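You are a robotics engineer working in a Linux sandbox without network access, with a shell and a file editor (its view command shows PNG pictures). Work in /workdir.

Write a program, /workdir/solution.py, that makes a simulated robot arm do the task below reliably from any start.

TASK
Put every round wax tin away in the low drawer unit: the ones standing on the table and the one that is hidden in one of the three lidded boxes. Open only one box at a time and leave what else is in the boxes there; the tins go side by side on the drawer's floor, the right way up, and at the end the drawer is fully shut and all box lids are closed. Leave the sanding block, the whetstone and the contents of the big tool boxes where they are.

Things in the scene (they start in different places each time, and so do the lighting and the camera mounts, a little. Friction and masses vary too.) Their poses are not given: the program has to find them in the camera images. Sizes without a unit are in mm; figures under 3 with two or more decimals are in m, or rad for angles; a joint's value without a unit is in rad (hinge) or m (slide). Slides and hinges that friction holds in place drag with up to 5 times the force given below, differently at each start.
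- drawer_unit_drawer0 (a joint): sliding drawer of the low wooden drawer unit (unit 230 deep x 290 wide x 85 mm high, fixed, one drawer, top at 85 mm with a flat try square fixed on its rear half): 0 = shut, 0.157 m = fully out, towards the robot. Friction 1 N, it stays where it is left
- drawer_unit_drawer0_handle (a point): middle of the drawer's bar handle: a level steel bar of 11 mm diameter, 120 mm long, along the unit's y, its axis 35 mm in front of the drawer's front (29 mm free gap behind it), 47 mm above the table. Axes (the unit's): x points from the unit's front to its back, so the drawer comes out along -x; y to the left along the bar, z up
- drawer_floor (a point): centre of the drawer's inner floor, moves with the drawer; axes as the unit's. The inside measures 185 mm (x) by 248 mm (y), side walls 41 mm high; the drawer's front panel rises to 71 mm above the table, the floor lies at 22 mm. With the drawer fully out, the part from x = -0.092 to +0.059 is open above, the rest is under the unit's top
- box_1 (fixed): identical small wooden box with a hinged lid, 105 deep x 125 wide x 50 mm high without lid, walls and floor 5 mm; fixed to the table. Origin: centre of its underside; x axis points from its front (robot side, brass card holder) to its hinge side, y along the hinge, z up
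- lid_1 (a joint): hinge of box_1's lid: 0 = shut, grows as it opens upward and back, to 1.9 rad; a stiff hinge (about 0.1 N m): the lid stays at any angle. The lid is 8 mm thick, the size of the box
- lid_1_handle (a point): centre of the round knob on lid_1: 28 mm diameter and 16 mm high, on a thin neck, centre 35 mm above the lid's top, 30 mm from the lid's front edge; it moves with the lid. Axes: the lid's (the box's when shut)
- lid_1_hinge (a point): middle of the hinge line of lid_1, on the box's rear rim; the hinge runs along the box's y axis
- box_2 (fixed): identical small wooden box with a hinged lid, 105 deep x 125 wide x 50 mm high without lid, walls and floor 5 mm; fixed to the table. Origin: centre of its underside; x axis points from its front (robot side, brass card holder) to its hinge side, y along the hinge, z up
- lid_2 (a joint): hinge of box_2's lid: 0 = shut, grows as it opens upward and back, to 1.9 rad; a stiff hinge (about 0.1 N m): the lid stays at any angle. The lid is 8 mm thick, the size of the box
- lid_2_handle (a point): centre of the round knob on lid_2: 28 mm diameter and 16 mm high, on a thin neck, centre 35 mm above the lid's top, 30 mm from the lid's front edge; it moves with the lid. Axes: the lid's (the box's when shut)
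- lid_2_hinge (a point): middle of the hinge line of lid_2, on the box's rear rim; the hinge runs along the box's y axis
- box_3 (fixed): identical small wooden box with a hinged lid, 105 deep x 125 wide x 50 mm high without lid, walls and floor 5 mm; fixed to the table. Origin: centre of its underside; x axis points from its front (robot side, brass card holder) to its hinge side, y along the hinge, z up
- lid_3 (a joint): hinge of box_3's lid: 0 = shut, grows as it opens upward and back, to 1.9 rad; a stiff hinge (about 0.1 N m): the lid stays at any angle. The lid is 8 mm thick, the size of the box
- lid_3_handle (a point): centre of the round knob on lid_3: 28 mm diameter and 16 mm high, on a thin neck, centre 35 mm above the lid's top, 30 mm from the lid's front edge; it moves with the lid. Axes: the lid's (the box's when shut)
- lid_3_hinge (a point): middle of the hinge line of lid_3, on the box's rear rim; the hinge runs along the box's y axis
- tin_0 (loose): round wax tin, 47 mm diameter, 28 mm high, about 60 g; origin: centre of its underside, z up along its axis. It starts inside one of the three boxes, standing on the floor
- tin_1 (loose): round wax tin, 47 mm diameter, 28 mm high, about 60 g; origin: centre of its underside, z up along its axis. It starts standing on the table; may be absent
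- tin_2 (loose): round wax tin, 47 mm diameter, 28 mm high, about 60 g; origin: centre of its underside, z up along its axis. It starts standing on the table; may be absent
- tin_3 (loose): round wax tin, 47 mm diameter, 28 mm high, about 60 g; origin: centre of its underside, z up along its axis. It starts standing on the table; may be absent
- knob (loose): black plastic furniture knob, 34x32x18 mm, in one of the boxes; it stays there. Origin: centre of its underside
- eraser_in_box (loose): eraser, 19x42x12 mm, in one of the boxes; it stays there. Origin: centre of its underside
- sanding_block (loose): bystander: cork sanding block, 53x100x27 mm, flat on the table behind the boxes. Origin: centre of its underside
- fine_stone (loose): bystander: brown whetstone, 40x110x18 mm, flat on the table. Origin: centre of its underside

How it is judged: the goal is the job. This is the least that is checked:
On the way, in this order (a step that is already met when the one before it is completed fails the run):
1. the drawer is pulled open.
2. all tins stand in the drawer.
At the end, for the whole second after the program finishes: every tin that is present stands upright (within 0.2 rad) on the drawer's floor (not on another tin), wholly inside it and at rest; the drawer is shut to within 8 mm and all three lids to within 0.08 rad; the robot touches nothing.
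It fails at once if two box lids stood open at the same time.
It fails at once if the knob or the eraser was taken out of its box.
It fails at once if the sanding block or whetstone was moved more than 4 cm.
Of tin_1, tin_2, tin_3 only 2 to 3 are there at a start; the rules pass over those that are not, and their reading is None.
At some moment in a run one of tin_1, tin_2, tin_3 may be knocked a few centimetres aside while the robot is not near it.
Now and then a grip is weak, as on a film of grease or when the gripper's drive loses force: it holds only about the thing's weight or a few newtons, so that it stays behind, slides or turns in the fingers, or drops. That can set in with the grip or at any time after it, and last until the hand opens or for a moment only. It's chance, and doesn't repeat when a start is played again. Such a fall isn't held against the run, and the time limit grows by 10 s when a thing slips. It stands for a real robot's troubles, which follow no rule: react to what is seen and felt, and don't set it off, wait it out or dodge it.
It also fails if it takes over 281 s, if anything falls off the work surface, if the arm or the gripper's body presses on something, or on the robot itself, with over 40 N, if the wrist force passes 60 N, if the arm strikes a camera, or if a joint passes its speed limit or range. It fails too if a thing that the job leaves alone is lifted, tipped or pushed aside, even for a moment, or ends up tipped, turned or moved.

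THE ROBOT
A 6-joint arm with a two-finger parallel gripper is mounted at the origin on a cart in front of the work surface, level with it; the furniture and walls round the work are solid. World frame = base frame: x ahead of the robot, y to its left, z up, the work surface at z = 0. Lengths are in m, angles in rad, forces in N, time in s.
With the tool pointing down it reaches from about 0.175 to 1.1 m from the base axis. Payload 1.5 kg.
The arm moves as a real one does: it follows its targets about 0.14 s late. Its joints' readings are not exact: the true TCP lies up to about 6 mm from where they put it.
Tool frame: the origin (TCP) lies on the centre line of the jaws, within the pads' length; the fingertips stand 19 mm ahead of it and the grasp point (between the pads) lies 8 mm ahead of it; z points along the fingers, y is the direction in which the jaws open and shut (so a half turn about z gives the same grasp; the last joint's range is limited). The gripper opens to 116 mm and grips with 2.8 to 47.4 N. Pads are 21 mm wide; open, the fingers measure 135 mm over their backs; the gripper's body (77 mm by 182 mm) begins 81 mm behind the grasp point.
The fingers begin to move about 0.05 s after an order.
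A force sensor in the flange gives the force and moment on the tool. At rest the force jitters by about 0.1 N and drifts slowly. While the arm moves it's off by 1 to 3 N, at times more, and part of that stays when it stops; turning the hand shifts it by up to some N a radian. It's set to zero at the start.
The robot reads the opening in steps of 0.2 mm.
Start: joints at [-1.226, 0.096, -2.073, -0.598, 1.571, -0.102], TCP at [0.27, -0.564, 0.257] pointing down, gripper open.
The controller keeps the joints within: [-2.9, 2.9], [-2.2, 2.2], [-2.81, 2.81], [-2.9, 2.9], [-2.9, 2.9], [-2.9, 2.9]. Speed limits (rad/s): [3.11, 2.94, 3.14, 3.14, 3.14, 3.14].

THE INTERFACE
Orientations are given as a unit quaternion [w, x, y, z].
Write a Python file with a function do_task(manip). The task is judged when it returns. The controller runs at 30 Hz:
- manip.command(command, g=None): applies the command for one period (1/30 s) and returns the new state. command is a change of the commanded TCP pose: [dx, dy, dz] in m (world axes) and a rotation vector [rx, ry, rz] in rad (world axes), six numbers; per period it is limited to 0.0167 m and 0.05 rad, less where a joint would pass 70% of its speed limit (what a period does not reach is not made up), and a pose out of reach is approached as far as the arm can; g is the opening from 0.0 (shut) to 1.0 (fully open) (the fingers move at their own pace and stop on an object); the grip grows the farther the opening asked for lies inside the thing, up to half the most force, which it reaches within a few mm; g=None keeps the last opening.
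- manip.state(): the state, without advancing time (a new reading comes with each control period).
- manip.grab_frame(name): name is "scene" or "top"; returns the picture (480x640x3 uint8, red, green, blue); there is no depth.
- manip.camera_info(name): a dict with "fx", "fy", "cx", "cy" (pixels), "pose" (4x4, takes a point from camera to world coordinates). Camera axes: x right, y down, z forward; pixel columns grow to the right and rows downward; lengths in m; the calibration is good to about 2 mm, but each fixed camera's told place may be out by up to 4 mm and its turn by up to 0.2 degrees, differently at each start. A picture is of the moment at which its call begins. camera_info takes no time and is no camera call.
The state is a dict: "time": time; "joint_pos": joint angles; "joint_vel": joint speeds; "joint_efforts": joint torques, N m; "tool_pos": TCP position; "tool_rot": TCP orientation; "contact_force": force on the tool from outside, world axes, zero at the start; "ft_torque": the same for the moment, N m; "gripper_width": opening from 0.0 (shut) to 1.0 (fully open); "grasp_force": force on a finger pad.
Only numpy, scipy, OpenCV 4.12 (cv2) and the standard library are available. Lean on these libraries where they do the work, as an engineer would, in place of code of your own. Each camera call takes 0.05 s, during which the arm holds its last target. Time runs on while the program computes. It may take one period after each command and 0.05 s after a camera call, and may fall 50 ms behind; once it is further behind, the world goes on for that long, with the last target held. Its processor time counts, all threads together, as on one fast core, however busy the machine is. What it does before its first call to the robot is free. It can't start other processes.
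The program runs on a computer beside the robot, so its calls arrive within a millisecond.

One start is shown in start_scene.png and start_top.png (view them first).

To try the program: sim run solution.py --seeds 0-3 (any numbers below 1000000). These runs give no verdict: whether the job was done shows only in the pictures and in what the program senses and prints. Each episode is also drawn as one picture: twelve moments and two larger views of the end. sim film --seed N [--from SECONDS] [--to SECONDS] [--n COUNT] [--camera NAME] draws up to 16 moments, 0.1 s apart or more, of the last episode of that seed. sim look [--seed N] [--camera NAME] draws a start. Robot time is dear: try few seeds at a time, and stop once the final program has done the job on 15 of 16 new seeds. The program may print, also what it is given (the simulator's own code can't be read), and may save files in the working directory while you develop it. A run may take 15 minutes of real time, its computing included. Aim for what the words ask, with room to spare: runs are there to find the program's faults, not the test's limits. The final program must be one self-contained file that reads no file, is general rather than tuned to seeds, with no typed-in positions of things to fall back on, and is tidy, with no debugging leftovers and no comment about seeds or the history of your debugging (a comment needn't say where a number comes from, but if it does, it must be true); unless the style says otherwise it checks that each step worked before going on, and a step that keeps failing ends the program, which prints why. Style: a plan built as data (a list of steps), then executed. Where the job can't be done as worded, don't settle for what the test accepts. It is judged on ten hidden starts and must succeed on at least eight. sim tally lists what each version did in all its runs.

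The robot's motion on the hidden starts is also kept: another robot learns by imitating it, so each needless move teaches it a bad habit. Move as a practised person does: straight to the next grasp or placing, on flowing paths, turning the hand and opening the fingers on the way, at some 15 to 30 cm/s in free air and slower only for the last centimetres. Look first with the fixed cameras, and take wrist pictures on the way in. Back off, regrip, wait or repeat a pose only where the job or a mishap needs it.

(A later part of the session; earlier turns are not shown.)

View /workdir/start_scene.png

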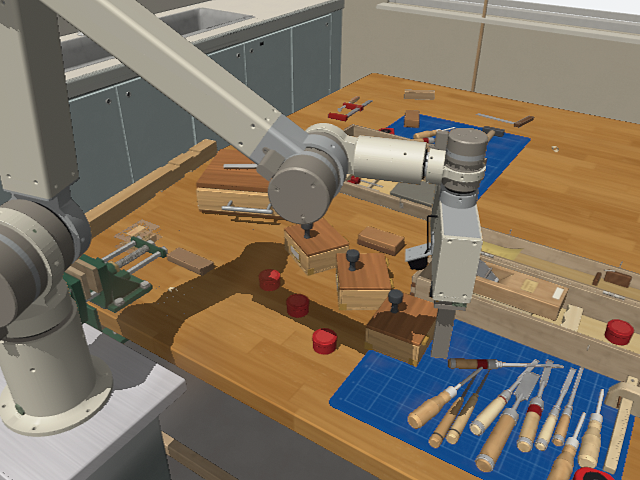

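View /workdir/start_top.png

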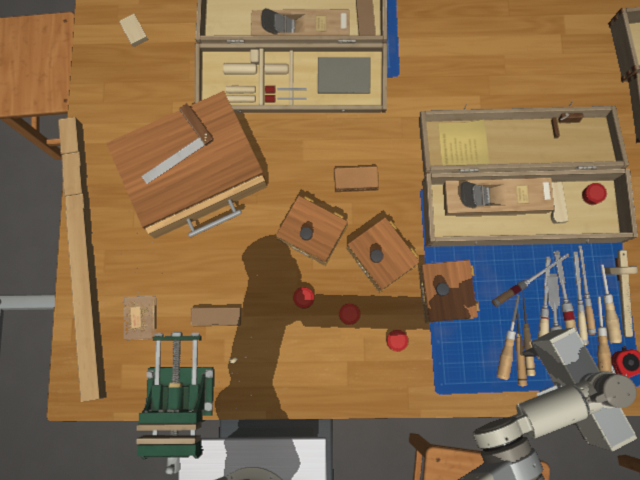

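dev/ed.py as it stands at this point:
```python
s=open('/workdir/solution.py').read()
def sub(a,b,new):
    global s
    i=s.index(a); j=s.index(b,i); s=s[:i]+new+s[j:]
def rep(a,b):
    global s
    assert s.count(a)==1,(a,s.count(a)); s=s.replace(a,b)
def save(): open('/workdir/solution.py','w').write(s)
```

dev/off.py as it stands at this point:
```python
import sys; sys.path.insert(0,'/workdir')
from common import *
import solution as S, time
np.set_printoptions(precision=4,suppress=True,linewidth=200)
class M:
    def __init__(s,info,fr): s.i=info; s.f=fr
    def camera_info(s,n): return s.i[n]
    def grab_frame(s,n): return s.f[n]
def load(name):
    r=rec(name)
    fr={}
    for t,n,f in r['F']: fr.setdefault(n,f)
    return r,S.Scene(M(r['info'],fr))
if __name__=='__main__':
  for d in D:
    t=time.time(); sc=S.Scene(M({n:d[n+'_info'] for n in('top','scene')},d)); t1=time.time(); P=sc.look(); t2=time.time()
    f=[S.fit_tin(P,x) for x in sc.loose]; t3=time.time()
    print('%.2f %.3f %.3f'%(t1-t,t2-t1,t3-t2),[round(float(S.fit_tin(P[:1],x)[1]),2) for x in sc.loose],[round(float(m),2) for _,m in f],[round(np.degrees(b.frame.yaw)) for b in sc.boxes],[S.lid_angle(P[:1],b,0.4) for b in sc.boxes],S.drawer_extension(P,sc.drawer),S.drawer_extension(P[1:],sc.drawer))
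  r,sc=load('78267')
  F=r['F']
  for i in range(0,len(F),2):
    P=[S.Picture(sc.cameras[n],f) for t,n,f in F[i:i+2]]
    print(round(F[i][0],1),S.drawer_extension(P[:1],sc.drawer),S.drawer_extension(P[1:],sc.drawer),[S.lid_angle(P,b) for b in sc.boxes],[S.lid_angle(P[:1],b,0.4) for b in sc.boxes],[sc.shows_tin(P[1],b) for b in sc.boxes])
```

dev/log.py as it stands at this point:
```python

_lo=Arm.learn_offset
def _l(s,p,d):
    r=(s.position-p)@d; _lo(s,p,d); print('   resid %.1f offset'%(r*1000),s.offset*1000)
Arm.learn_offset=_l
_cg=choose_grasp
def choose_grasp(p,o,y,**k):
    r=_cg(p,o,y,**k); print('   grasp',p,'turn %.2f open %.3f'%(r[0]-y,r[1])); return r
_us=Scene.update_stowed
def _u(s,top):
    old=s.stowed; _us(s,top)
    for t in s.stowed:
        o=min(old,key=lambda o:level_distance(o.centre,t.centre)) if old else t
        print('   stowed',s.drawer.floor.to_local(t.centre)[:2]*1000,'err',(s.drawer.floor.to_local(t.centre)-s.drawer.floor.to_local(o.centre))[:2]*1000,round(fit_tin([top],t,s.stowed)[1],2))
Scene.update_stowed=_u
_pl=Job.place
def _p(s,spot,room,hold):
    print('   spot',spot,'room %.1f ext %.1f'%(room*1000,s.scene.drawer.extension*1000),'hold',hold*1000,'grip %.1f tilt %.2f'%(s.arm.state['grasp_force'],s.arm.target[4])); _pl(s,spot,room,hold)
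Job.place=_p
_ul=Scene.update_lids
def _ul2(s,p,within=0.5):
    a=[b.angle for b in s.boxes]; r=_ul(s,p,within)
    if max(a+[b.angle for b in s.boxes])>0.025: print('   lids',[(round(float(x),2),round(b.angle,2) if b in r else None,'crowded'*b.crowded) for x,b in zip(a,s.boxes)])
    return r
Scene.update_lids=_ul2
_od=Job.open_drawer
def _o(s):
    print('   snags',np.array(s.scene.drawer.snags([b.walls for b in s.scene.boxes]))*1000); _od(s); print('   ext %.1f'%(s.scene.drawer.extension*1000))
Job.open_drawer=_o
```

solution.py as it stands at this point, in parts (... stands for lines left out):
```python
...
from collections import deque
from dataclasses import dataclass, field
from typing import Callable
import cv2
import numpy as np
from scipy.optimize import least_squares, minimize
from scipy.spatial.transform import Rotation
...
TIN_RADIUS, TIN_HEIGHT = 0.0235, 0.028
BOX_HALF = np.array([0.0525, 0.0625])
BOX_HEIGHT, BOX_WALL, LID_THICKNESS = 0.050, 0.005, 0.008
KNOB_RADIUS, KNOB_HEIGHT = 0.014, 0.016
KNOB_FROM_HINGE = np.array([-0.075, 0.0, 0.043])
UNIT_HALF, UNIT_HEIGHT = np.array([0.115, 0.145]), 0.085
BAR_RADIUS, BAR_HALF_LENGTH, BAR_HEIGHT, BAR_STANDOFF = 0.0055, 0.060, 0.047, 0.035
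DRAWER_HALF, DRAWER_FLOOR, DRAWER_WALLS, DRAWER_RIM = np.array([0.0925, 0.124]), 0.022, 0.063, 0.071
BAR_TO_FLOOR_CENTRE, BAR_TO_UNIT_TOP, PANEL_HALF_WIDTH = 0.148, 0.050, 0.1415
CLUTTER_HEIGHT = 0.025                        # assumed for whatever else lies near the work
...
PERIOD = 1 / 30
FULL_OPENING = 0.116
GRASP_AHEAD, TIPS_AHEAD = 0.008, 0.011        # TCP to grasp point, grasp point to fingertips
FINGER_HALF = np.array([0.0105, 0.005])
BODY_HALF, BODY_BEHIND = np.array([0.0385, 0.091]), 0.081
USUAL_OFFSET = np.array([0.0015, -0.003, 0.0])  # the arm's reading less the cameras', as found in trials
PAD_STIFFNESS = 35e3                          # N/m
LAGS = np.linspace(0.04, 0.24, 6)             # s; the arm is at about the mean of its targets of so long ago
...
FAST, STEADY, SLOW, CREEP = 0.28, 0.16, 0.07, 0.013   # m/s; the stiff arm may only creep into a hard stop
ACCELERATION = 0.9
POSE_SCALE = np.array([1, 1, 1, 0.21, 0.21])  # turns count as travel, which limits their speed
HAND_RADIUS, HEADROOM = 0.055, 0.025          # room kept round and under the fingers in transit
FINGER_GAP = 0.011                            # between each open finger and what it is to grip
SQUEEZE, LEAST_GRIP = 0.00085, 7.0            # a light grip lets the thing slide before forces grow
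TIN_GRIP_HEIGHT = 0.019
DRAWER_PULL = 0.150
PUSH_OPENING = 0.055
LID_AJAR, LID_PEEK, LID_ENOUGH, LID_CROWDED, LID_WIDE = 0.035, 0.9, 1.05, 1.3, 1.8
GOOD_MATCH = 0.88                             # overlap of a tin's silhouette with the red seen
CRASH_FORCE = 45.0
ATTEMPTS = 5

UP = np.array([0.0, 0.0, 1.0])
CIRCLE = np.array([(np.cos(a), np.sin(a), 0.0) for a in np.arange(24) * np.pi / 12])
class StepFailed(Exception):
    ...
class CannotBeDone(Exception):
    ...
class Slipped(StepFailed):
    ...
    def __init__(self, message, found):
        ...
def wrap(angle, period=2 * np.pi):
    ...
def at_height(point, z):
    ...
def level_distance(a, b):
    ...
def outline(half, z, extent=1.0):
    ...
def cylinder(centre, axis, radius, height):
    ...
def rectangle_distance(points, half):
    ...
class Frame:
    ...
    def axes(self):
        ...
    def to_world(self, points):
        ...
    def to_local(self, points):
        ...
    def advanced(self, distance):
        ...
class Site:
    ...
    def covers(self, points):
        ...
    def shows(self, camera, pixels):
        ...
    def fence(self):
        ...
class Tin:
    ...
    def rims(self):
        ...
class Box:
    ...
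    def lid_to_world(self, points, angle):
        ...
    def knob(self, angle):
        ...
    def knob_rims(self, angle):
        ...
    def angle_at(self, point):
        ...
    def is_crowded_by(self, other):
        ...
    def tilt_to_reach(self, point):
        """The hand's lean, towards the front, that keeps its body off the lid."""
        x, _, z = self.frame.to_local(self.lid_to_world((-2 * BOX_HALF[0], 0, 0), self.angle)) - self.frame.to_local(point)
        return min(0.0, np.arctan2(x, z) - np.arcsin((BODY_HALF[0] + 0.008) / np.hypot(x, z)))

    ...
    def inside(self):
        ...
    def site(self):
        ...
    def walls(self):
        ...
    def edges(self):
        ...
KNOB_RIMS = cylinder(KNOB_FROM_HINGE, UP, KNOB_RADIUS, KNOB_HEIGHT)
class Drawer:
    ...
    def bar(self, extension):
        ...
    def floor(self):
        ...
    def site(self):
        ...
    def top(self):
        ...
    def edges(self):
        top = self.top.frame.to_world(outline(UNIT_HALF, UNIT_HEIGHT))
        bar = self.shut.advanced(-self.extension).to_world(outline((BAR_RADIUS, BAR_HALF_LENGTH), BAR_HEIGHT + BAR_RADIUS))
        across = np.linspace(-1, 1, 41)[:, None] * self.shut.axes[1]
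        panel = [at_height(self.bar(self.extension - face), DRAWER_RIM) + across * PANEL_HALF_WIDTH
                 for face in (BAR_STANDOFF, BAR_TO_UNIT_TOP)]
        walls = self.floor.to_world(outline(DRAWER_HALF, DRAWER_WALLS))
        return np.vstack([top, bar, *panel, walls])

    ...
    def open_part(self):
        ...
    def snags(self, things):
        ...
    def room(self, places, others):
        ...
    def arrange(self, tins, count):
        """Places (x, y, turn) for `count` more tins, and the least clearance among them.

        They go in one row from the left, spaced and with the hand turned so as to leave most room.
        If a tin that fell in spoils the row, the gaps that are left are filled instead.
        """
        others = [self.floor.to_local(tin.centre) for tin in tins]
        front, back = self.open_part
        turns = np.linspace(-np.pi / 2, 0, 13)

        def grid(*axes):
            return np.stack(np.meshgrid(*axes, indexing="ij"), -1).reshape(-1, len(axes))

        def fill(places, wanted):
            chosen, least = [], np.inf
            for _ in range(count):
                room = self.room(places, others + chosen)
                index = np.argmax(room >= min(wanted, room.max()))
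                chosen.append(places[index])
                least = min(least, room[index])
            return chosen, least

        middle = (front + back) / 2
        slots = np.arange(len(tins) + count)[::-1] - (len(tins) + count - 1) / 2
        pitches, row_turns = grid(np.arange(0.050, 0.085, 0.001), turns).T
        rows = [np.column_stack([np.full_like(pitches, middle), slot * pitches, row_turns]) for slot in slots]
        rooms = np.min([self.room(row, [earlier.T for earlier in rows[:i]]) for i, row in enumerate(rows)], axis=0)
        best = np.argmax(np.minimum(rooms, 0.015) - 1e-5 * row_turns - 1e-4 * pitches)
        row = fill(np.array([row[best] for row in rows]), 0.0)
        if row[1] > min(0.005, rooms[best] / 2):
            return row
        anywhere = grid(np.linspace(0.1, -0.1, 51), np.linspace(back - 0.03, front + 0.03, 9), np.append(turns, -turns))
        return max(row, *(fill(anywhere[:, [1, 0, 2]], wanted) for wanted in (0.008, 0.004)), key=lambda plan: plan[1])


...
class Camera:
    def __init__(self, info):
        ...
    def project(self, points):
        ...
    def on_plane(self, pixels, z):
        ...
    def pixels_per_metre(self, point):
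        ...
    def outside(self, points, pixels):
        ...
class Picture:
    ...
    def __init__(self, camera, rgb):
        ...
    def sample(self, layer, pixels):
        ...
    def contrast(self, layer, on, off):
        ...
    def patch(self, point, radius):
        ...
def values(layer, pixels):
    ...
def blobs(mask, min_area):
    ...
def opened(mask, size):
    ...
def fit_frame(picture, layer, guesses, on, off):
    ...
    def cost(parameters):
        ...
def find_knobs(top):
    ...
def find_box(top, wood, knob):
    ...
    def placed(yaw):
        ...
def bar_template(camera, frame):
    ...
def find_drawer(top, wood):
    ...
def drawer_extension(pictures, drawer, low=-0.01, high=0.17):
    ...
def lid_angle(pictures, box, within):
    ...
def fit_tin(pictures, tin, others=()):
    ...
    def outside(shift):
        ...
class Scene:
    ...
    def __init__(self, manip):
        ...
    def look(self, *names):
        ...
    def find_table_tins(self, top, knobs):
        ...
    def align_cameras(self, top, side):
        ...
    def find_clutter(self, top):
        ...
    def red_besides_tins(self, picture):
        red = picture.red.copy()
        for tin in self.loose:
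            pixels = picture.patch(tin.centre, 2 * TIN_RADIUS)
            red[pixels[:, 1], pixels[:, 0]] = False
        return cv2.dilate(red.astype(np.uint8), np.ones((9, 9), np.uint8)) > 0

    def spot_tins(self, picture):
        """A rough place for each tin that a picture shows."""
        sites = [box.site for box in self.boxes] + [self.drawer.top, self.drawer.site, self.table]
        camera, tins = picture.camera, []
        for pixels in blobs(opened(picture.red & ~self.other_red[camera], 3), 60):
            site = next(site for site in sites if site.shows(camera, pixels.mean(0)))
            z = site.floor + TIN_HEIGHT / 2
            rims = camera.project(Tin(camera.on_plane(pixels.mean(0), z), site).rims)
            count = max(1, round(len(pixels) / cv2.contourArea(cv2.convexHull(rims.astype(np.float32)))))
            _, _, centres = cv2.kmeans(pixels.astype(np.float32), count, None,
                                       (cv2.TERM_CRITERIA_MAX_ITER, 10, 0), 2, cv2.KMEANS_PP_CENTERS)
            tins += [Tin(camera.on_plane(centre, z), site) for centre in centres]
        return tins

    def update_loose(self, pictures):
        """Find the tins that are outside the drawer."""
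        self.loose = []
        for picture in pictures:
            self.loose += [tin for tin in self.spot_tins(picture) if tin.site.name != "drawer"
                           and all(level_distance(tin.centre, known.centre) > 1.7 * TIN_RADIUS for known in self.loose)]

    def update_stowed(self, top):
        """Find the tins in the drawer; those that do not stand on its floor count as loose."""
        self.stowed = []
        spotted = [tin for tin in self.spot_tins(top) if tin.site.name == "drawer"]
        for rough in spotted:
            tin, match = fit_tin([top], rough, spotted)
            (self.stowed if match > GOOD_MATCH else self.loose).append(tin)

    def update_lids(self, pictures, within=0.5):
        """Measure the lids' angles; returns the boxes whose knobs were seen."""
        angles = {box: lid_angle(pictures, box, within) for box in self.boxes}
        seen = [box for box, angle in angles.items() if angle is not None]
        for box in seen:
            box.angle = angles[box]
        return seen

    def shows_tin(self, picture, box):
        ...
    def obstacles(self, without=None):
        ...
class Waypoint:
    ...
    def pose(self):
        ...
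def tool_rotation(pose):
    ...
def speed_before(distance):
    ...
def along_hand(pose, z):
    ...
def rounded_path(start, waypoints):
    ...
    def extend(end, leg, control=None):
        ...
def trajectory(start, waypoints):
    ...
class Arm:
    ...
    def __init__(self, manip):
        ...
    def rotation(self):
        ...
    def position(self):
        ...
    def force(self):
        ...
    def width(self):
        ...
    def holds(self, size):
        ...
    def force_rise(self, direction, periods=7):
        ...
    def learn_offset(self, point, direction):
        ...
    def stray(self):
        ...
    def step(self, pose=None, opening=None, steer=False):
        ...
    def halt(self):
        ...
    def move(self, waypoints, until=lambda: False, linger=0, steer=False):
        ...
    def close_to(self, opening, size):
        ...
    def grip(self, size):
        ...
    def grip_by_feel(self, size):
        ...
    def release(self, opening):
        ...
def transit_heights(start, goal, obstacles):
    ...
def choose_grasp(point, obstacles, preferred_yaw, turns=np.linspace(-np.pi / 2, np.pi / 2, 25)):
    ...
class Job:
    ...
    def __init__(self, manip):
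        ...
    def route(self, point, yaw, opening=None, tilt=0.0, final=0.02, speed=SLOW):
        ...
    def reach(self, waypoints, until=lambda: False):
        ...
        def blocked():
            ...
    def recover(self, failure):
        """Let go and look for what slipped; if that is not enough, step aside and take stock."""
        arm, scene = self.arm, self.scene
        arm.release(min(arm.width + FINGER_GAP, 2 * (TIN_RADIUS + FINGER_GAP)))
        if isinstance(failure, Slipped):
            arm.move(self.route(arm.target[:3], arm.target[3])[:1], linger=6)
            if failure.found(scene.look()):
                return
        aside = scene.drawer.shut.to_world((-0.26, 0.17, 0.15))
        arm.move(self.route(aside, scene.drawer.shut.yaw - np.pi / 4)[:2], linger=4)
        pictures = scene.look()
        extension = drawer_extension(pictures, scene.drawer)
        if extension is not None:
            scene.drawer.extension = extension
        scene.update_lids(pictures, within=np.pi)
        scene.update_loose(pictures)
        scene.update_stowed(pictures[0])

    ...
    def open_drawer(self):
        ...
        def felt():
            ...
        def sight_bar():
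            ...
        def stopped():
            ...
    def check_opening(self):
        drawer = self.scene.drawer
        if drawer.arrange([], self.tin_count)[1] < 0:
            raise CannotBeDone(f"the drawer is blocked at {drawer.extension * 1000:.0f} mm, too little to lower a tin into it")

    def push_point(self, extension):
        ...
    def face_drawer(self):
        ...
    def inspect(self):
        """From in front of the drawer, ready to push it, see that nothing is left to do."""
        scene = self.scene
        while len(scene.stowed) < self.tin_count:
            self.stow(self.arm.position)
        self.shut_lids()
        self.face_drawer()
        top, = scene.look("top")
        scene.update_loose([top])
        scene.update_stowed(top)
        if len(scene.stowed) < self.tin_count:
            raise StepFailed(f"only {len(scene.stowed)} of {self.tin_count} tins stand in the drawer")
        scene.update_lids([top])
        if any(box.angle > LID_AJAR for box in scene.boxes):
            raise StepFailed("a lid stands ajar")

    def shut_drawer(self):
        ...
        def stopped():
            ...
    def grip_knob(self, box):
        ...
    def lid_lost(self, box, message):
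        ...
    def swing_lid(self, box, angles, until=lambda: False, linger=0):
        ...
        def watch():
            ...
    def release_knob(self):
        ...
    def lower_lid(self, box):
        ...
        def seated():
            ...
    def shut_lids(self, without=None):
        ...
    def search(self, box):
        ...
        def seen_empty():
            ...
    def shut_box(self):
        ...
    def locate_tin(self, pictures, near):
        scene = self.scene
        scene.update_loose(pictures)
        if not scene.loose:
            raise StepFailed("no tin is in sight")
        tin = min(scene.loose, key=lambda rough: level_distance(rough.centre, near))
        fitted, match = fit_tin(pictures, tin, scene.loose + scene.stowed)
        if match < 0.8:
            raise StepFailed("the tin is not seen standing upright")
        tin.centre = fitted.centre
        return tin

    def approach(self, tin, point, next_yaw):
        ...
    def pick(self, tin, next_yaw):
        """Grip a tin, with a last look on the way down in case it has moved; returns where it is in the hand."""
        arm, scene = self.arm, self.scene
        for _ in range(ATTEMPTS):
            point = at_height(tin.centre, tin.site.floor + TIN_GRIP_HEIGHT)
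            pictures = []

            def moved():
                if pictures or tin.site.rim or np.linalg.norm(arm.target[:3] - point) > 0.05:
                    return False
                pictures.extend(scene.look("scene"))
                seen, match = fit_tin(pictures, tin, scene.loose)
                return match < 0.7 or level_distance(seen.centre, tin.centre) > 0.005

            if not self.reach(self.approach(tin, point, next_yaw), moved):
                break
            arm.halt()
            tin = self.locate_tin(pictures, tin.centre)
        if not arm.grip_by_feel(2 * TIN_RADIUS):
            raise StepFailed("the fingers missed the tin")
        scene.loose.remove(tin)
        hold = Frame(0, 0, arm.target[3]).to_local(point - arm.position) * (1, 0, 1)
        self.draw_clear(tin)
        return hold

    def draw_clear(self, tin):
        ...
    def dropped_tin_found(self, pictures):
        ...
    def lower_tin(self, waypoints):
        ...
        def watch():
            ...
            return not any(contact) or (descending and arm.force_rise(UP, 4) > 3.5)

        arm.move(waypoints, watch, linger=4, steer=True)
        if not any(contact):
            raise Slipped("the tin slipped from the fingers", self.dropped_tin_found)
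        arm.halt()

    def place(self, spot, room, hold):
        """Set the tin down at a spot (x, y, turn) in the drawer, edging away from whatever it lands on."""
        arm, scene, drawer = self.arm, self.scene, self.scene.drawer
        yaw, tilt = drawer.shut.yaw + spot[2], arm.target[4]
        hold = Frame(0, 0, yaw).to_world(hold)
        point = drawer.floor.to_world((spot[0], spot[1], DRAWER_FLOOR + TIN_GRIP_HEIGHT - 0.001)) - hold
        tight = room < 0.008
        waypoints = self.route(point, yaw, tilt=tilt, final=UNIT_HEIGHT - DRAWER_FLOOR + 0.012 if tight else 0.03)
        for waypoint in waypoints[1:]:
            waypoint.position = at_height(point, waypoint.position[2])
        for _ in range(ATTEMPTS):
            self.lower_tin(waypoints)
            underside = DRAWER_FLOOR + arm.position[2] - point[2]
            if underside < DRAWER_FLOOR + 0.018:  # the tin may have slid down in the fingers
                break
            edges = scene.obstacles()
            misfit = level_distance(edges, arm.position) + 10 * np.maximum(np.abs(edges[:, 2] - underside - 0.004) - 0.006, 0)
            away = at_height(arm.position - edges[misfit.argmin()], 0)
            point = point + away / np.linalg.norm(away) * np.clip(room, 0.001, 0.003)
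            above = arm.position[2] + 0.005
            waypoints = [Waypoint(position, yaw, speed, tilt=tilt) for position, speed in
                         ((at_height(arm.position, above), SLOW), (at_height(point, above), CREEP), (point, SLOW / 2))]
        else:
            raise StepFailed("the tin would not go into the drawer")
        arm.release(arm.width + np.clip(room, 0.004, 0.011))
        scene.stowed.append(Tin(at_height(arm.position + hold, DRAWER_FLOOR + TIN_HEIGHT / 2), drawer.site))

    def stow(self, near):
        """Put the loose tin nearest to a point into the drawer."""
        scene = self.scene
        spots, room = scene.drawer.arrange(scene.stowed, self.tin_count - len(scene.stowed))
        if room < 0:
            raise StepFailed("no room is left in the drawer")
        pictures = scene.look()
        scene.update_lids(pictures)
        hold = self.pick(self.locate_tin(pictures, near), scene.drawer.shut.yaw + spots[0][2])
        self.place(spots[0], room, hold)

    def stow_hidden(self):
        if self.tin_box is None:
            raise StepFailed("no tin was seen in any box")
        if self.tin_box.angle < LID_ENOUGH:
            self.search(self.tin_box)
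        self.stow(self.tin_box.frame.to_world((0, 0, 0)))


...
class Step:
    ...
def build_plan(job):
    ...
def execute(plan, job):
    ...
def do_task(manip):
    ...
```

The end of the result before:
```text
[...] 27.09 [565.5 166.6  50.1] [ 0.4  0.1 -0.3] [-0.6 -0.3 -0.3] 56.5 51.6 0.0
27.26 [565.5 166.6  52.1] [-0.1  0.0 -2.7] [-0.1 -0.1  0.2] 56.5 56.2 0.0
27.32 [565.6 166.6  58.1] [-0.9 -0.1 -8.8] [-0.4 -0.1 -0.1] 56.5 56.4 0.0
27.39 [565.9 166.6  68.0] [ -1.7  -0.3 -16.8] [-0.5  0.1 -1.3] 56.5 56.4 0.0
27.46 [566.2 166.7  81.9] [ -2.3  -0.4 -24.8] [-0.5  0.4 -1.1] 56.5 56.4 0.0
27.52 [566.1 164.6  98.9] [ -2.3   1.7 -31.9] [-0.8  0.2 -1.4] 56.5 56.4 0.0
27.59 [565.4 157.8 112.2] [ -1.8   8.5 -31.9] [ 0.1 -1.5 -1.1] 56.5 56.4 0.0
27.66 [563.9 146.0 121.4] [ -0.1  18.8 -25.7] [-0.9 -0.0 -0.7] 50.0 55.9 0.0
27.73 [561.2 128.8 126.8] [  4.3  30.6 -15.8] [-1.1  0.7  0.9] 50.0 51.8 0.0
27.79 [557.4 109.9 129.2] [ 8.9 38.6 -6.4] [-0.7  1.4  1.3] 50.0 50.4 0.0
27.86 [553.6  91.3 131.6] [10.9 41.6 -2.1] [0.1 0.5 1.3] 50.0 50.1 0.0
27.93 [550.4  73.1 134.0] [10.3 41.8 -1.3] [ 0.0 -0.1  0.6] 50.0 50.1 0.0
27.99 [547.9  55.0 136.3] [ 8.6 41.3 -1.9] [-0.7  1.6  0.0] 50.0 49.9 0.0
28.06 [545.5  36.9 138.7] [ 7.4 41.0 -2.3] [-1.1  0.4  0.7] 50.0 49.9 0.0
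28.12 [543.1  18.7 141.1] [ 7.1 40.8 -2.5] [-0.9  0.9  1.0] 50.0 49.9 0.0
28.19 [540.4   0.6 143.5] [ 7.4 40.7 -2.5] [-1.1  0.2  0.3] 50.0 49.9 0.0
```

```bash
cd /workdir/dev; cat > e2.py <<'EOF'
from ed import *
rep('''        x, _, z = self.frame.to_local(self.lid_to_world((-2 * BOX_HALF[0], 0, 0), self.angle)) - self.frame.to_local(point)
''','''        x, _, z = self.frame.axes @ (self.lid_to_world((-2 * BOX_HALF[0], 0, 0), self.angle) - point)
''')
rep('''        bar = self.shut.advanced(-self.extension).to_world(outline((BAR_RADIUS, BAR_HALF_LENGTH), BAR_HEIGHT + BAR_RADIUS))
''','''        bar = outline((BAR_RADIUS, BAR_HALF_LENGTH), BAR_RADIUS) @ self.shut.axes + self.bar(self.extension)
''')
rep('''        if drawer.arrange([], self.tin_count)[1] < 0:
            raise CannotBeDone(f"the drawer is blocked at {drawer.extension * 1000:.0f} mm, too little to lower a tin into it")
''','''        if drawer.arrange([], self.tin_count)[1] < 0:
            raise CannotBeDone(f"the drawer is blocked at {drawer.extension * 1000:.0f} mm, too little for the tins")
''')
rep('''            misfit = level_distance(edges, arm.position) + 10 * np.maximum(np.abs(edges[:, 2] - underside - 0.004) - 0.006, 0)
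''','''            wrong_height = np.maximum(np.abs(edges[:, 2] - underside - 0.004) - 0.006, 0)
            misfit = level_distance(edges, arm.position) + 10 * wrong_height
''')
rep('''        best = np.argmax(np.minimum(rooms, 0.015) - 1e-5 * row_turns - 1e-4 * pitches)
''','''        across_if_narrow = np.sign(TIGHT - rooms) * row_turns
        best = np.argmax(np.minimum(rooms, 0.015) + 1e-5 * across_if_narrow - 1e-4 * pitches)
''')
rep('tight = room < 0.008','tight = room < TIGHT')
rep('''DRAWER_PULL = 0.150
''','''TIGHT = 0.008                                 # with less room than this, a tin is lowered slowly all the way
DRAWER_PULL = 0.150
''')
sub('''    def spot_tins(self''','''            site = next(''','''    def spot_tins(self, picture, known=()):
        """A rough place for each tin that a picture shows, other than the known ones."""
        sites = [box.site for box in self.boxes] + [self.drawer.top, self.drawer.site, self.table]
        camera, tins = picture.camera, []
        red = picture.red & ~self.other_red[camera]
        for tin in known:
            pixels = picture.patch(tin.centre, 2 * TIN_RADIUS)
            red[pixels[:, 1], pixels[:, 0]] &= camera.outside(tin.rims, pixels) > 2
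        for pixels in blobs(opened(red, 3), 60):
''')
sub('''    def update_stowed(self''','''    def update_lids''','''    def find_in_drawer(self, pictures):
        """The tins that stand on the drawer's floor, and the others in it; any under the unit's top stay there."""
        standing, fallen = [tin for tin in self.stowed if not tin.site.covers(tin.centre)], []
        for picture in pictures:
            spotted = [tin for tin in self.spot_tins(picture, standing + fallen) if tin.site.name == "drawer"]
            for rough in spotted:
                tin, match = fit_tin([picture], rough, spotted + standing * (picture is not pictures[0]))
                (standing if match > GOOD_MATCH else fallen).append(tin)
            if len(standing + fallen) >= len(self.stowed):
                break
        return standing, fallen

    def update_tins(self, pictures):
        self.update_loose(pictures)
        self.stowed, fallen = self.find_in_drawer(pictures)
        self.loose += fallen

    def follow_stowed(self):
        """See whether a tin in the drawer has been knocked aside, if the arm leaves them all in view."""
        standing, _ = self.find_in_drawer(self.look("top"))
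        if len(standing) == len(self.stowed) and any(
                min(level_distance(tin.centre, known.centre) for known in self.stowed) > 0.01 for tin in standing):
            self.stowed = standing

''')
rep('''                tin, match = fit_tin([picture], rough, spotted + standing * (picture is not pictures[0]))
''','''                tin, match = fit_tin([picture], rough, spotted + known)
''')
rep('''            spotted = [tin for tin in self.spot_tins(picture, standing + fallen) if tin.site.name == "drawer"]
''','''            known = standing + fallen
            spotted = [tin for tin in self.spot_tins(picture, known) if tin.site.name == "drawer"]
''')
rep('''        scene.update_loose(pictures)
        scene.update_stowed(pictures[0])
''','''        scene.update_tins(pictures)
''')
rep('''        scene.update_loose([top])
        scene.update_stowed(top)
''','''        scene.update_tins([top])
''')
rep('''        if not arm.grip_by_feel(2 * TIN_RADIUS):
''','''        if scene.stowed:
            arm.step(opening=2 * TIN_RADIUS)
            scene.follow_stowed()
        if not arm.grip_by_feel(2 * TIN_RADIUS):
''')
sub('''    def place(self''','''        hold = Frame(0, 0, yaw).to_world(hold)''','''    def next_spot(self):
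        """Where in the drawer the next tin goes (x, y, turn of the hand), and the room round it."""
        scene = self.scene
        spots, room = scene.drawer.arrange(scene.stowed, self.tin_count - len(scene.stowed))
        if room < 0:
            raise StepFailed("no room is left in the drawer")
        return spots[0], room

    def place(self, hold):
        """Set the tin down in the drawer, edging away from whatever it lands on; failing that, take it back."""
        arm, scene, drawer = self.arm, self.scene, self.scene.drawer
        origin = arm.target
        spot, room = self.next_spot()
        yaw, tilt = drawer.shut.yaw + spot[2], arm.target[4]
''')
rep('''        else:
            raise StepFailed("the tin would not go into the drawer")
''','''        else:
            self.lower_tin(self.route(origin[:3], origin[3], tilt=tilt))
            raise StepFailed("the tin would not go into the drawer")
''')
sub('''        spots, room = scene.drawer.arrange(scene.stowed, self.tin_count - len(scene.stowed))
        if room < 0:
            raise StepFailed("no room is left in the drawer")
        pictures''','''    def stow_hidden''','''        spot, _ = self.next_spot()
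        pictures = scene.look()
        scene.update_lids(pictures)
        self.place(self.pick(self.locate_tin(pictures, near), scene.drawer.shut.yaw + spot[2]))

''')
save()
EOF
python3 e2.py; cat > t9.py <<'EOF'
from off import *
def pics(r,sc,t0,t1,names):
    o={}
    for t,n,f in r['F']:
        if t0<=t<=t1: o[n]=S.Picture(sc.cameras[n],f)
    return [o[n] for n in names]
def show(sc,P,n):
    sc.stowed=[S.Tin(sc.drawer.site.frame.to_world((0,0,0)),sc.drawer.site) for _ in range(n)]
    t=time.time(); a,b=sc.find_in_drawer(P)
    print([ (sc.drawer.floor.to_local(x.centre)[:2]*1000).round() for x in a],'fallen',[(sc.drawer.floor.to_local(x.centre)[:2]*1000).round() for x in b],'%.3f'%(time.time()-t))
r,sc=load('72483'); P=pics(r,sc,46,48,['top','scene']); sc.drawer.extension=0.1305
show(sc,P,2); show(sc,P,3); show(sc,P[1:],2)
S.Drawer.open_part=property(lambda s:(-0.0925,-0.003)); show(sc,P,2); show(sc,P[:1],2)
S.Drawer.open_part=property(lambda s:(-0.0925,-0.098+s.extension))
r,sc=load('98237'); P=pics(r,sc,53,60,['top','scene']); sc.drawer.extension=S.drawer_extension(P,sc.drawer); show(sc,P,4)
r,sc=load('79451'); P=pics(r,sc,39,40.2,['top','scene']); sc.drawer.extension=S.drawer_extension(P,sc.drawer); show(sc,P,3); show(sc,P[1:],3)
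for e in (0.055,0.06,0.065,0.07,0.08,0.09,0.1,0.15):
    sc.drawer.extension=e
    for n in (3,4):
        t=time.time(); sp,room=sc.drawer.arrange([],n); print(e,n,sp[0],round(room*1000,1),'%.3f'%(time.time()-t),end=' | ')
    print()
EOF
python3 t9.py
```

```text
[array([24., 61.]), array([-30.,  -1.])] fallen [] 0.034
[array([24., 61.]), array([-30.,  -1.])] fallen [] 0.039
[array([-35.,  -2.]), array([19., 58.])] fallen [] 0.033
[array([-30.,  -1.]), array([22., 60.])] fallen [] 0.032
[array([-30.,  -1.])] fallen [] 0.015
[array([-54.,  28.]), array([-56., -29.]), array([-56.,  84.]), array([ 0., 18.])] fallen [] 0.082
[array([-70., -63.]), array([-61.,   1.]), array([-60.,  64.])] fallen [] 0.042
[array([ 3., 82.]), array([ 4., 19.])] fallen [] 0.025
0.055 3 [-0.0678  0.059   0.    ] 1.3 0.001 | 0.055 4 [-0.0678  0.0885  0.    ] 1.3 0.002 | 
0.06 3 [-0.0653  0.061   0.    ] 3.7 0.001 | 0.06 4 [-0.0653  0.0885  0.    ] 2.0 0.002 | 
0.065 3 [-0.0628  0.064   0.    ] 6.2 0.001 | 0.065 4 [-0.0628  0.0885  0.    ] 2.0 0.002 | 
0.07 3 [-0.0602  0.068  -0.3927] 8.8 0.001 | 0.07 4 [-0.0602  0.087  -0.6545] 3.5 0.002 | 
0.08 3 [-0.0553  0.073  -0.3927] 13.7 0.001 | 0.08 4 [-0.0553  0.084  -0.7854] 6.1 0.002 | 
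0.09 3 [-0.0503  0.072  -0.5236] 15.0 0.001 | 0.09 4 [-0.0503  0.0855 -0.9163] 9.3 0.002 | 
0.1 3 [-0.0452  0.067  -0.7854] 15.9 0.001 | 0.1 4 [-0.0452  0.0885 -1.5708] 12.0 0.002 | 
0.15 3 [-0.0203  0.062  -1.5708] 15.0 0.001 | 0.15 4 [-0.0203  0.0885 -1.5708] 12.0 0.002 |
```

```bash
cd /workdir/dev; python3 - <<'EOF'
from ed import *
rep('''        for picture in pictures:
            known = standing + fallen
''','''        for count, picture in enumerate(pictures, 1):
            known = standing + fallen
''')
rep('fit_tin([picture], rough, spotted + known)','fit_tin(pictures[:count], rough, spotted + known)')
save()
EOF
cat >> t9.py <<'EOF'
_f=S.fit_tin
def f(*a):
    r=_f(*a); print('  match %.2f'%r[1],len(a[0])); return r
S.fit_tin=f
r,sc=load('98237'); P=pics(r,sc,53,60,['top','scene']); sc.drawer.extension=S.drawer_extension(P,sc.drawer); show(sc,P,4)
r,sc=load('72483'); P=pics(r,sc,46,48,['top','scene']); sc.drawer.extension=0.1305
S.Drawer.open_part=property(lambda s:(-0.0925,-0.003)); show(sc,P,2)
EOF
python3 t9.py | grep -v '|'
```

```text
[array([24., 61.]), array([-30.,  -1.])] fallen [] 0.040
[array([24., 61.]), array([-30.,  -1.])] fallen [] 0.045
[array([-35.,  -2.]), array([19., 58.])] fallen [] 0.041
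[array([-30.,  -1.]), array([25., 61.])] fallen [] 0.041
[array([-30.,  -1.])] fallen [] 0.017
[array([-54.,  28.]), array([-56., -29.]), array([-56.,  84.])] fallen [array([ 0., 17.])] 0.058
[array([-70., -63.]), array([-61.,   1.]), array([-60.,  64.])] fallen [] 0.024
[array([ 3., 82.]), array([ 4., 19.])] fallen [] 0.016
  match 0.97 1
  match 1.00 1
  match 1.00 1
  match 1.00 1
  match 0.66 1
  match 0.97 1
  match 1.00 1
  match 0.99 1
  match 0.93 1
  match 1.00 1
  match 0.98 1
  match 0.88 2
[array([-54.,  28.]), array([-56., -29.]), array([-56.,  84.])] fallen [array([ 0., 17.])] 0.056
  match 0.97 1
  match 1.00 1
  match 1.00 1
  match 0.65 1
  match 1.00 1
  match 0.99 1
  match 1.00 1
  match 1.00 2
[array([-30.,  -1.]), array([25., 61.])] fallen [] 0.022
```

```bash
cd /workdir; awk 'length>120{print FILENAME":"FNR": "length}' solution.py; python3 - <<'EOF'
s=open('dev/log.py').read()
i=s.index('_us=Scene.update_stowed'); j=s.index('_ul=Scene.update_lids')
s=s[:i]+'''_us=Scene.find_in_drawer
def _u(s,P):
    a,b=_us(s,P); L=lambda T:[(s.drawer.floor.to_local(t.centre)[:2]*1000).round() for t in T]
    print('   drawer',L(a),'fallen',L(b),'known',L(s.stowed)); return a,b
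Scene.find_in_drawer=_u
_pl=Job.place
def _p(s,hold):
    spot,room=s.next_spot()
    print('   spot',spot,'room %.1f ext %.1f'%(room*1000,s.scene.drawer.extension*1000),'hold',hold*1000,'tilt %.2f'%(s.arm.target[4])); _pl(s,hold)
Job.place=_p
'''+s[j:]
open('dev/log.py','w').write(s)
EOF
sim run solution.py --seeds 200-203
```

```text
seed 200: ran (42.19 s, 0.06 s of it while the program computed)
  peaks (forces smoothed over 0.04 s; joint_speed as a share of its limit): {'wrist_N': 29.18, 'joint_speed': 0.36}
  printed:
    open the drawer: done
    check the opening: done
    search box 1: done
    put the hidden tin away: done
    shut the box: done
    put tin 2 away: done
    put tin 3 away: done
    put tin 4 away: done
    inspect the work: done
    shut the drawer: done
    all tins are put away
seed 201: ran (46.5 s)
  peaks (forces smoothed over 0.04 s; joint_speed as a share of its limit): {'wrist_N': 30.79, 'joint_speed': 0.37}
  printed:
    open the drawer: done
    check the opening: done
    search box 1: done
    search box 2: done
    search box 3: done
    put the hidden tin away: done
    shut the box: done
    put tin 2 away: done
    put tin 3 away: done
    inspect the work: done
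    shut the drawer: done
    all tins are put away
seed 202: ran (35.48 s, 0.05 s of it while the program computed)
  peaks (forces smoothed over 0.04 s; joint_speed as a share of its limit): {'wrist_N': 29.14, 'joint_speed': 0.38}
  printed:
    open the drawer: done
    check the opening: done
    search box 1: done
    put the hidden tin away: done
    shut the box: done
    put tin 2 away: done
    put tin 3 away: done
    inspect the work: done
    shut the drawer: done
    all tins are put away
seed 203: ran (39.96 s, 0.09 s of it while the program computed)
  peaks (forces smoothed over 0.04 s; joint_speed as a share of its limit): {'wrist_N': 27.19, 'joint_speed': 0.38}
  printed:
    open the drawer: done
    check the opening: done
    search box 1: done
    put the hidden tin away: done
    shut the box: done
    put tin 2 away: done
    put tin 3 away: attempt 1 failed, the tin is not seen standing upright
    put tin 3 away: done
    inspect the work: done
    shut the drawer: done
    all tins are put away
seed 200 drawn, picture: /workdir/pics/film_50_200.png
seed 201 drawn, picture: /workdir/pics/film_50_201.png
seed 202 drawn, picture: /workdir/pics/film_50_202.png
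seed 203 drawn, picture: /workdir/pics/film_50_203.png
4 run
```

View /workdir/pics/film_50_203.png

View /workdir/pics/film_50_200.png

```bash
cd /workdir; sim film --seed 203 --from 25 --to 33 --n 16 --camera scene
```

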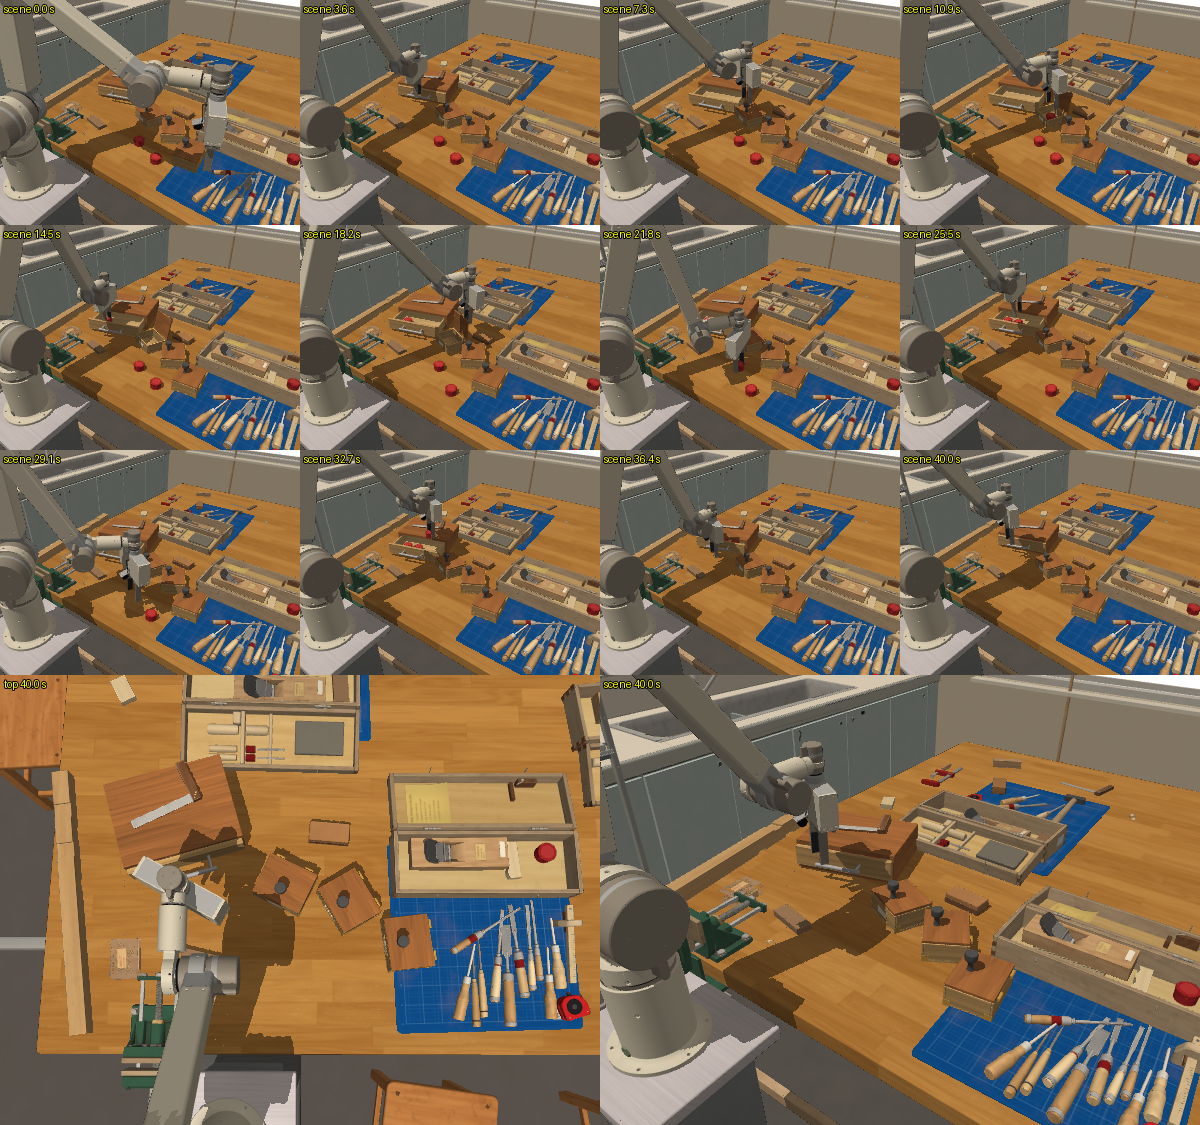

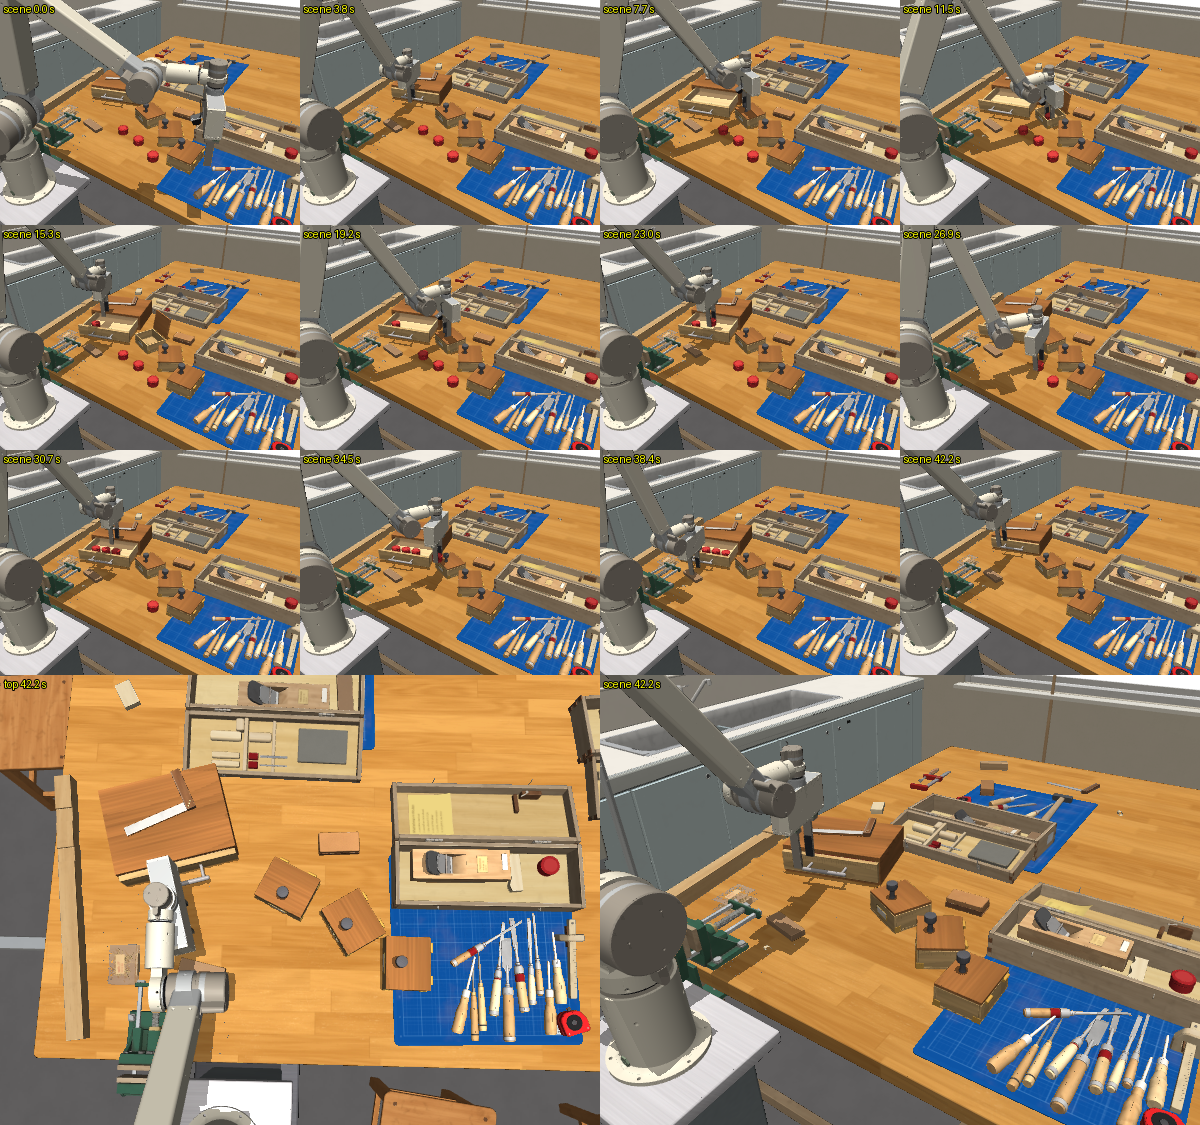

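```text
picture: /workdir/pics/part_0_203.png
```

View /workdir/pics/part_0_203.png

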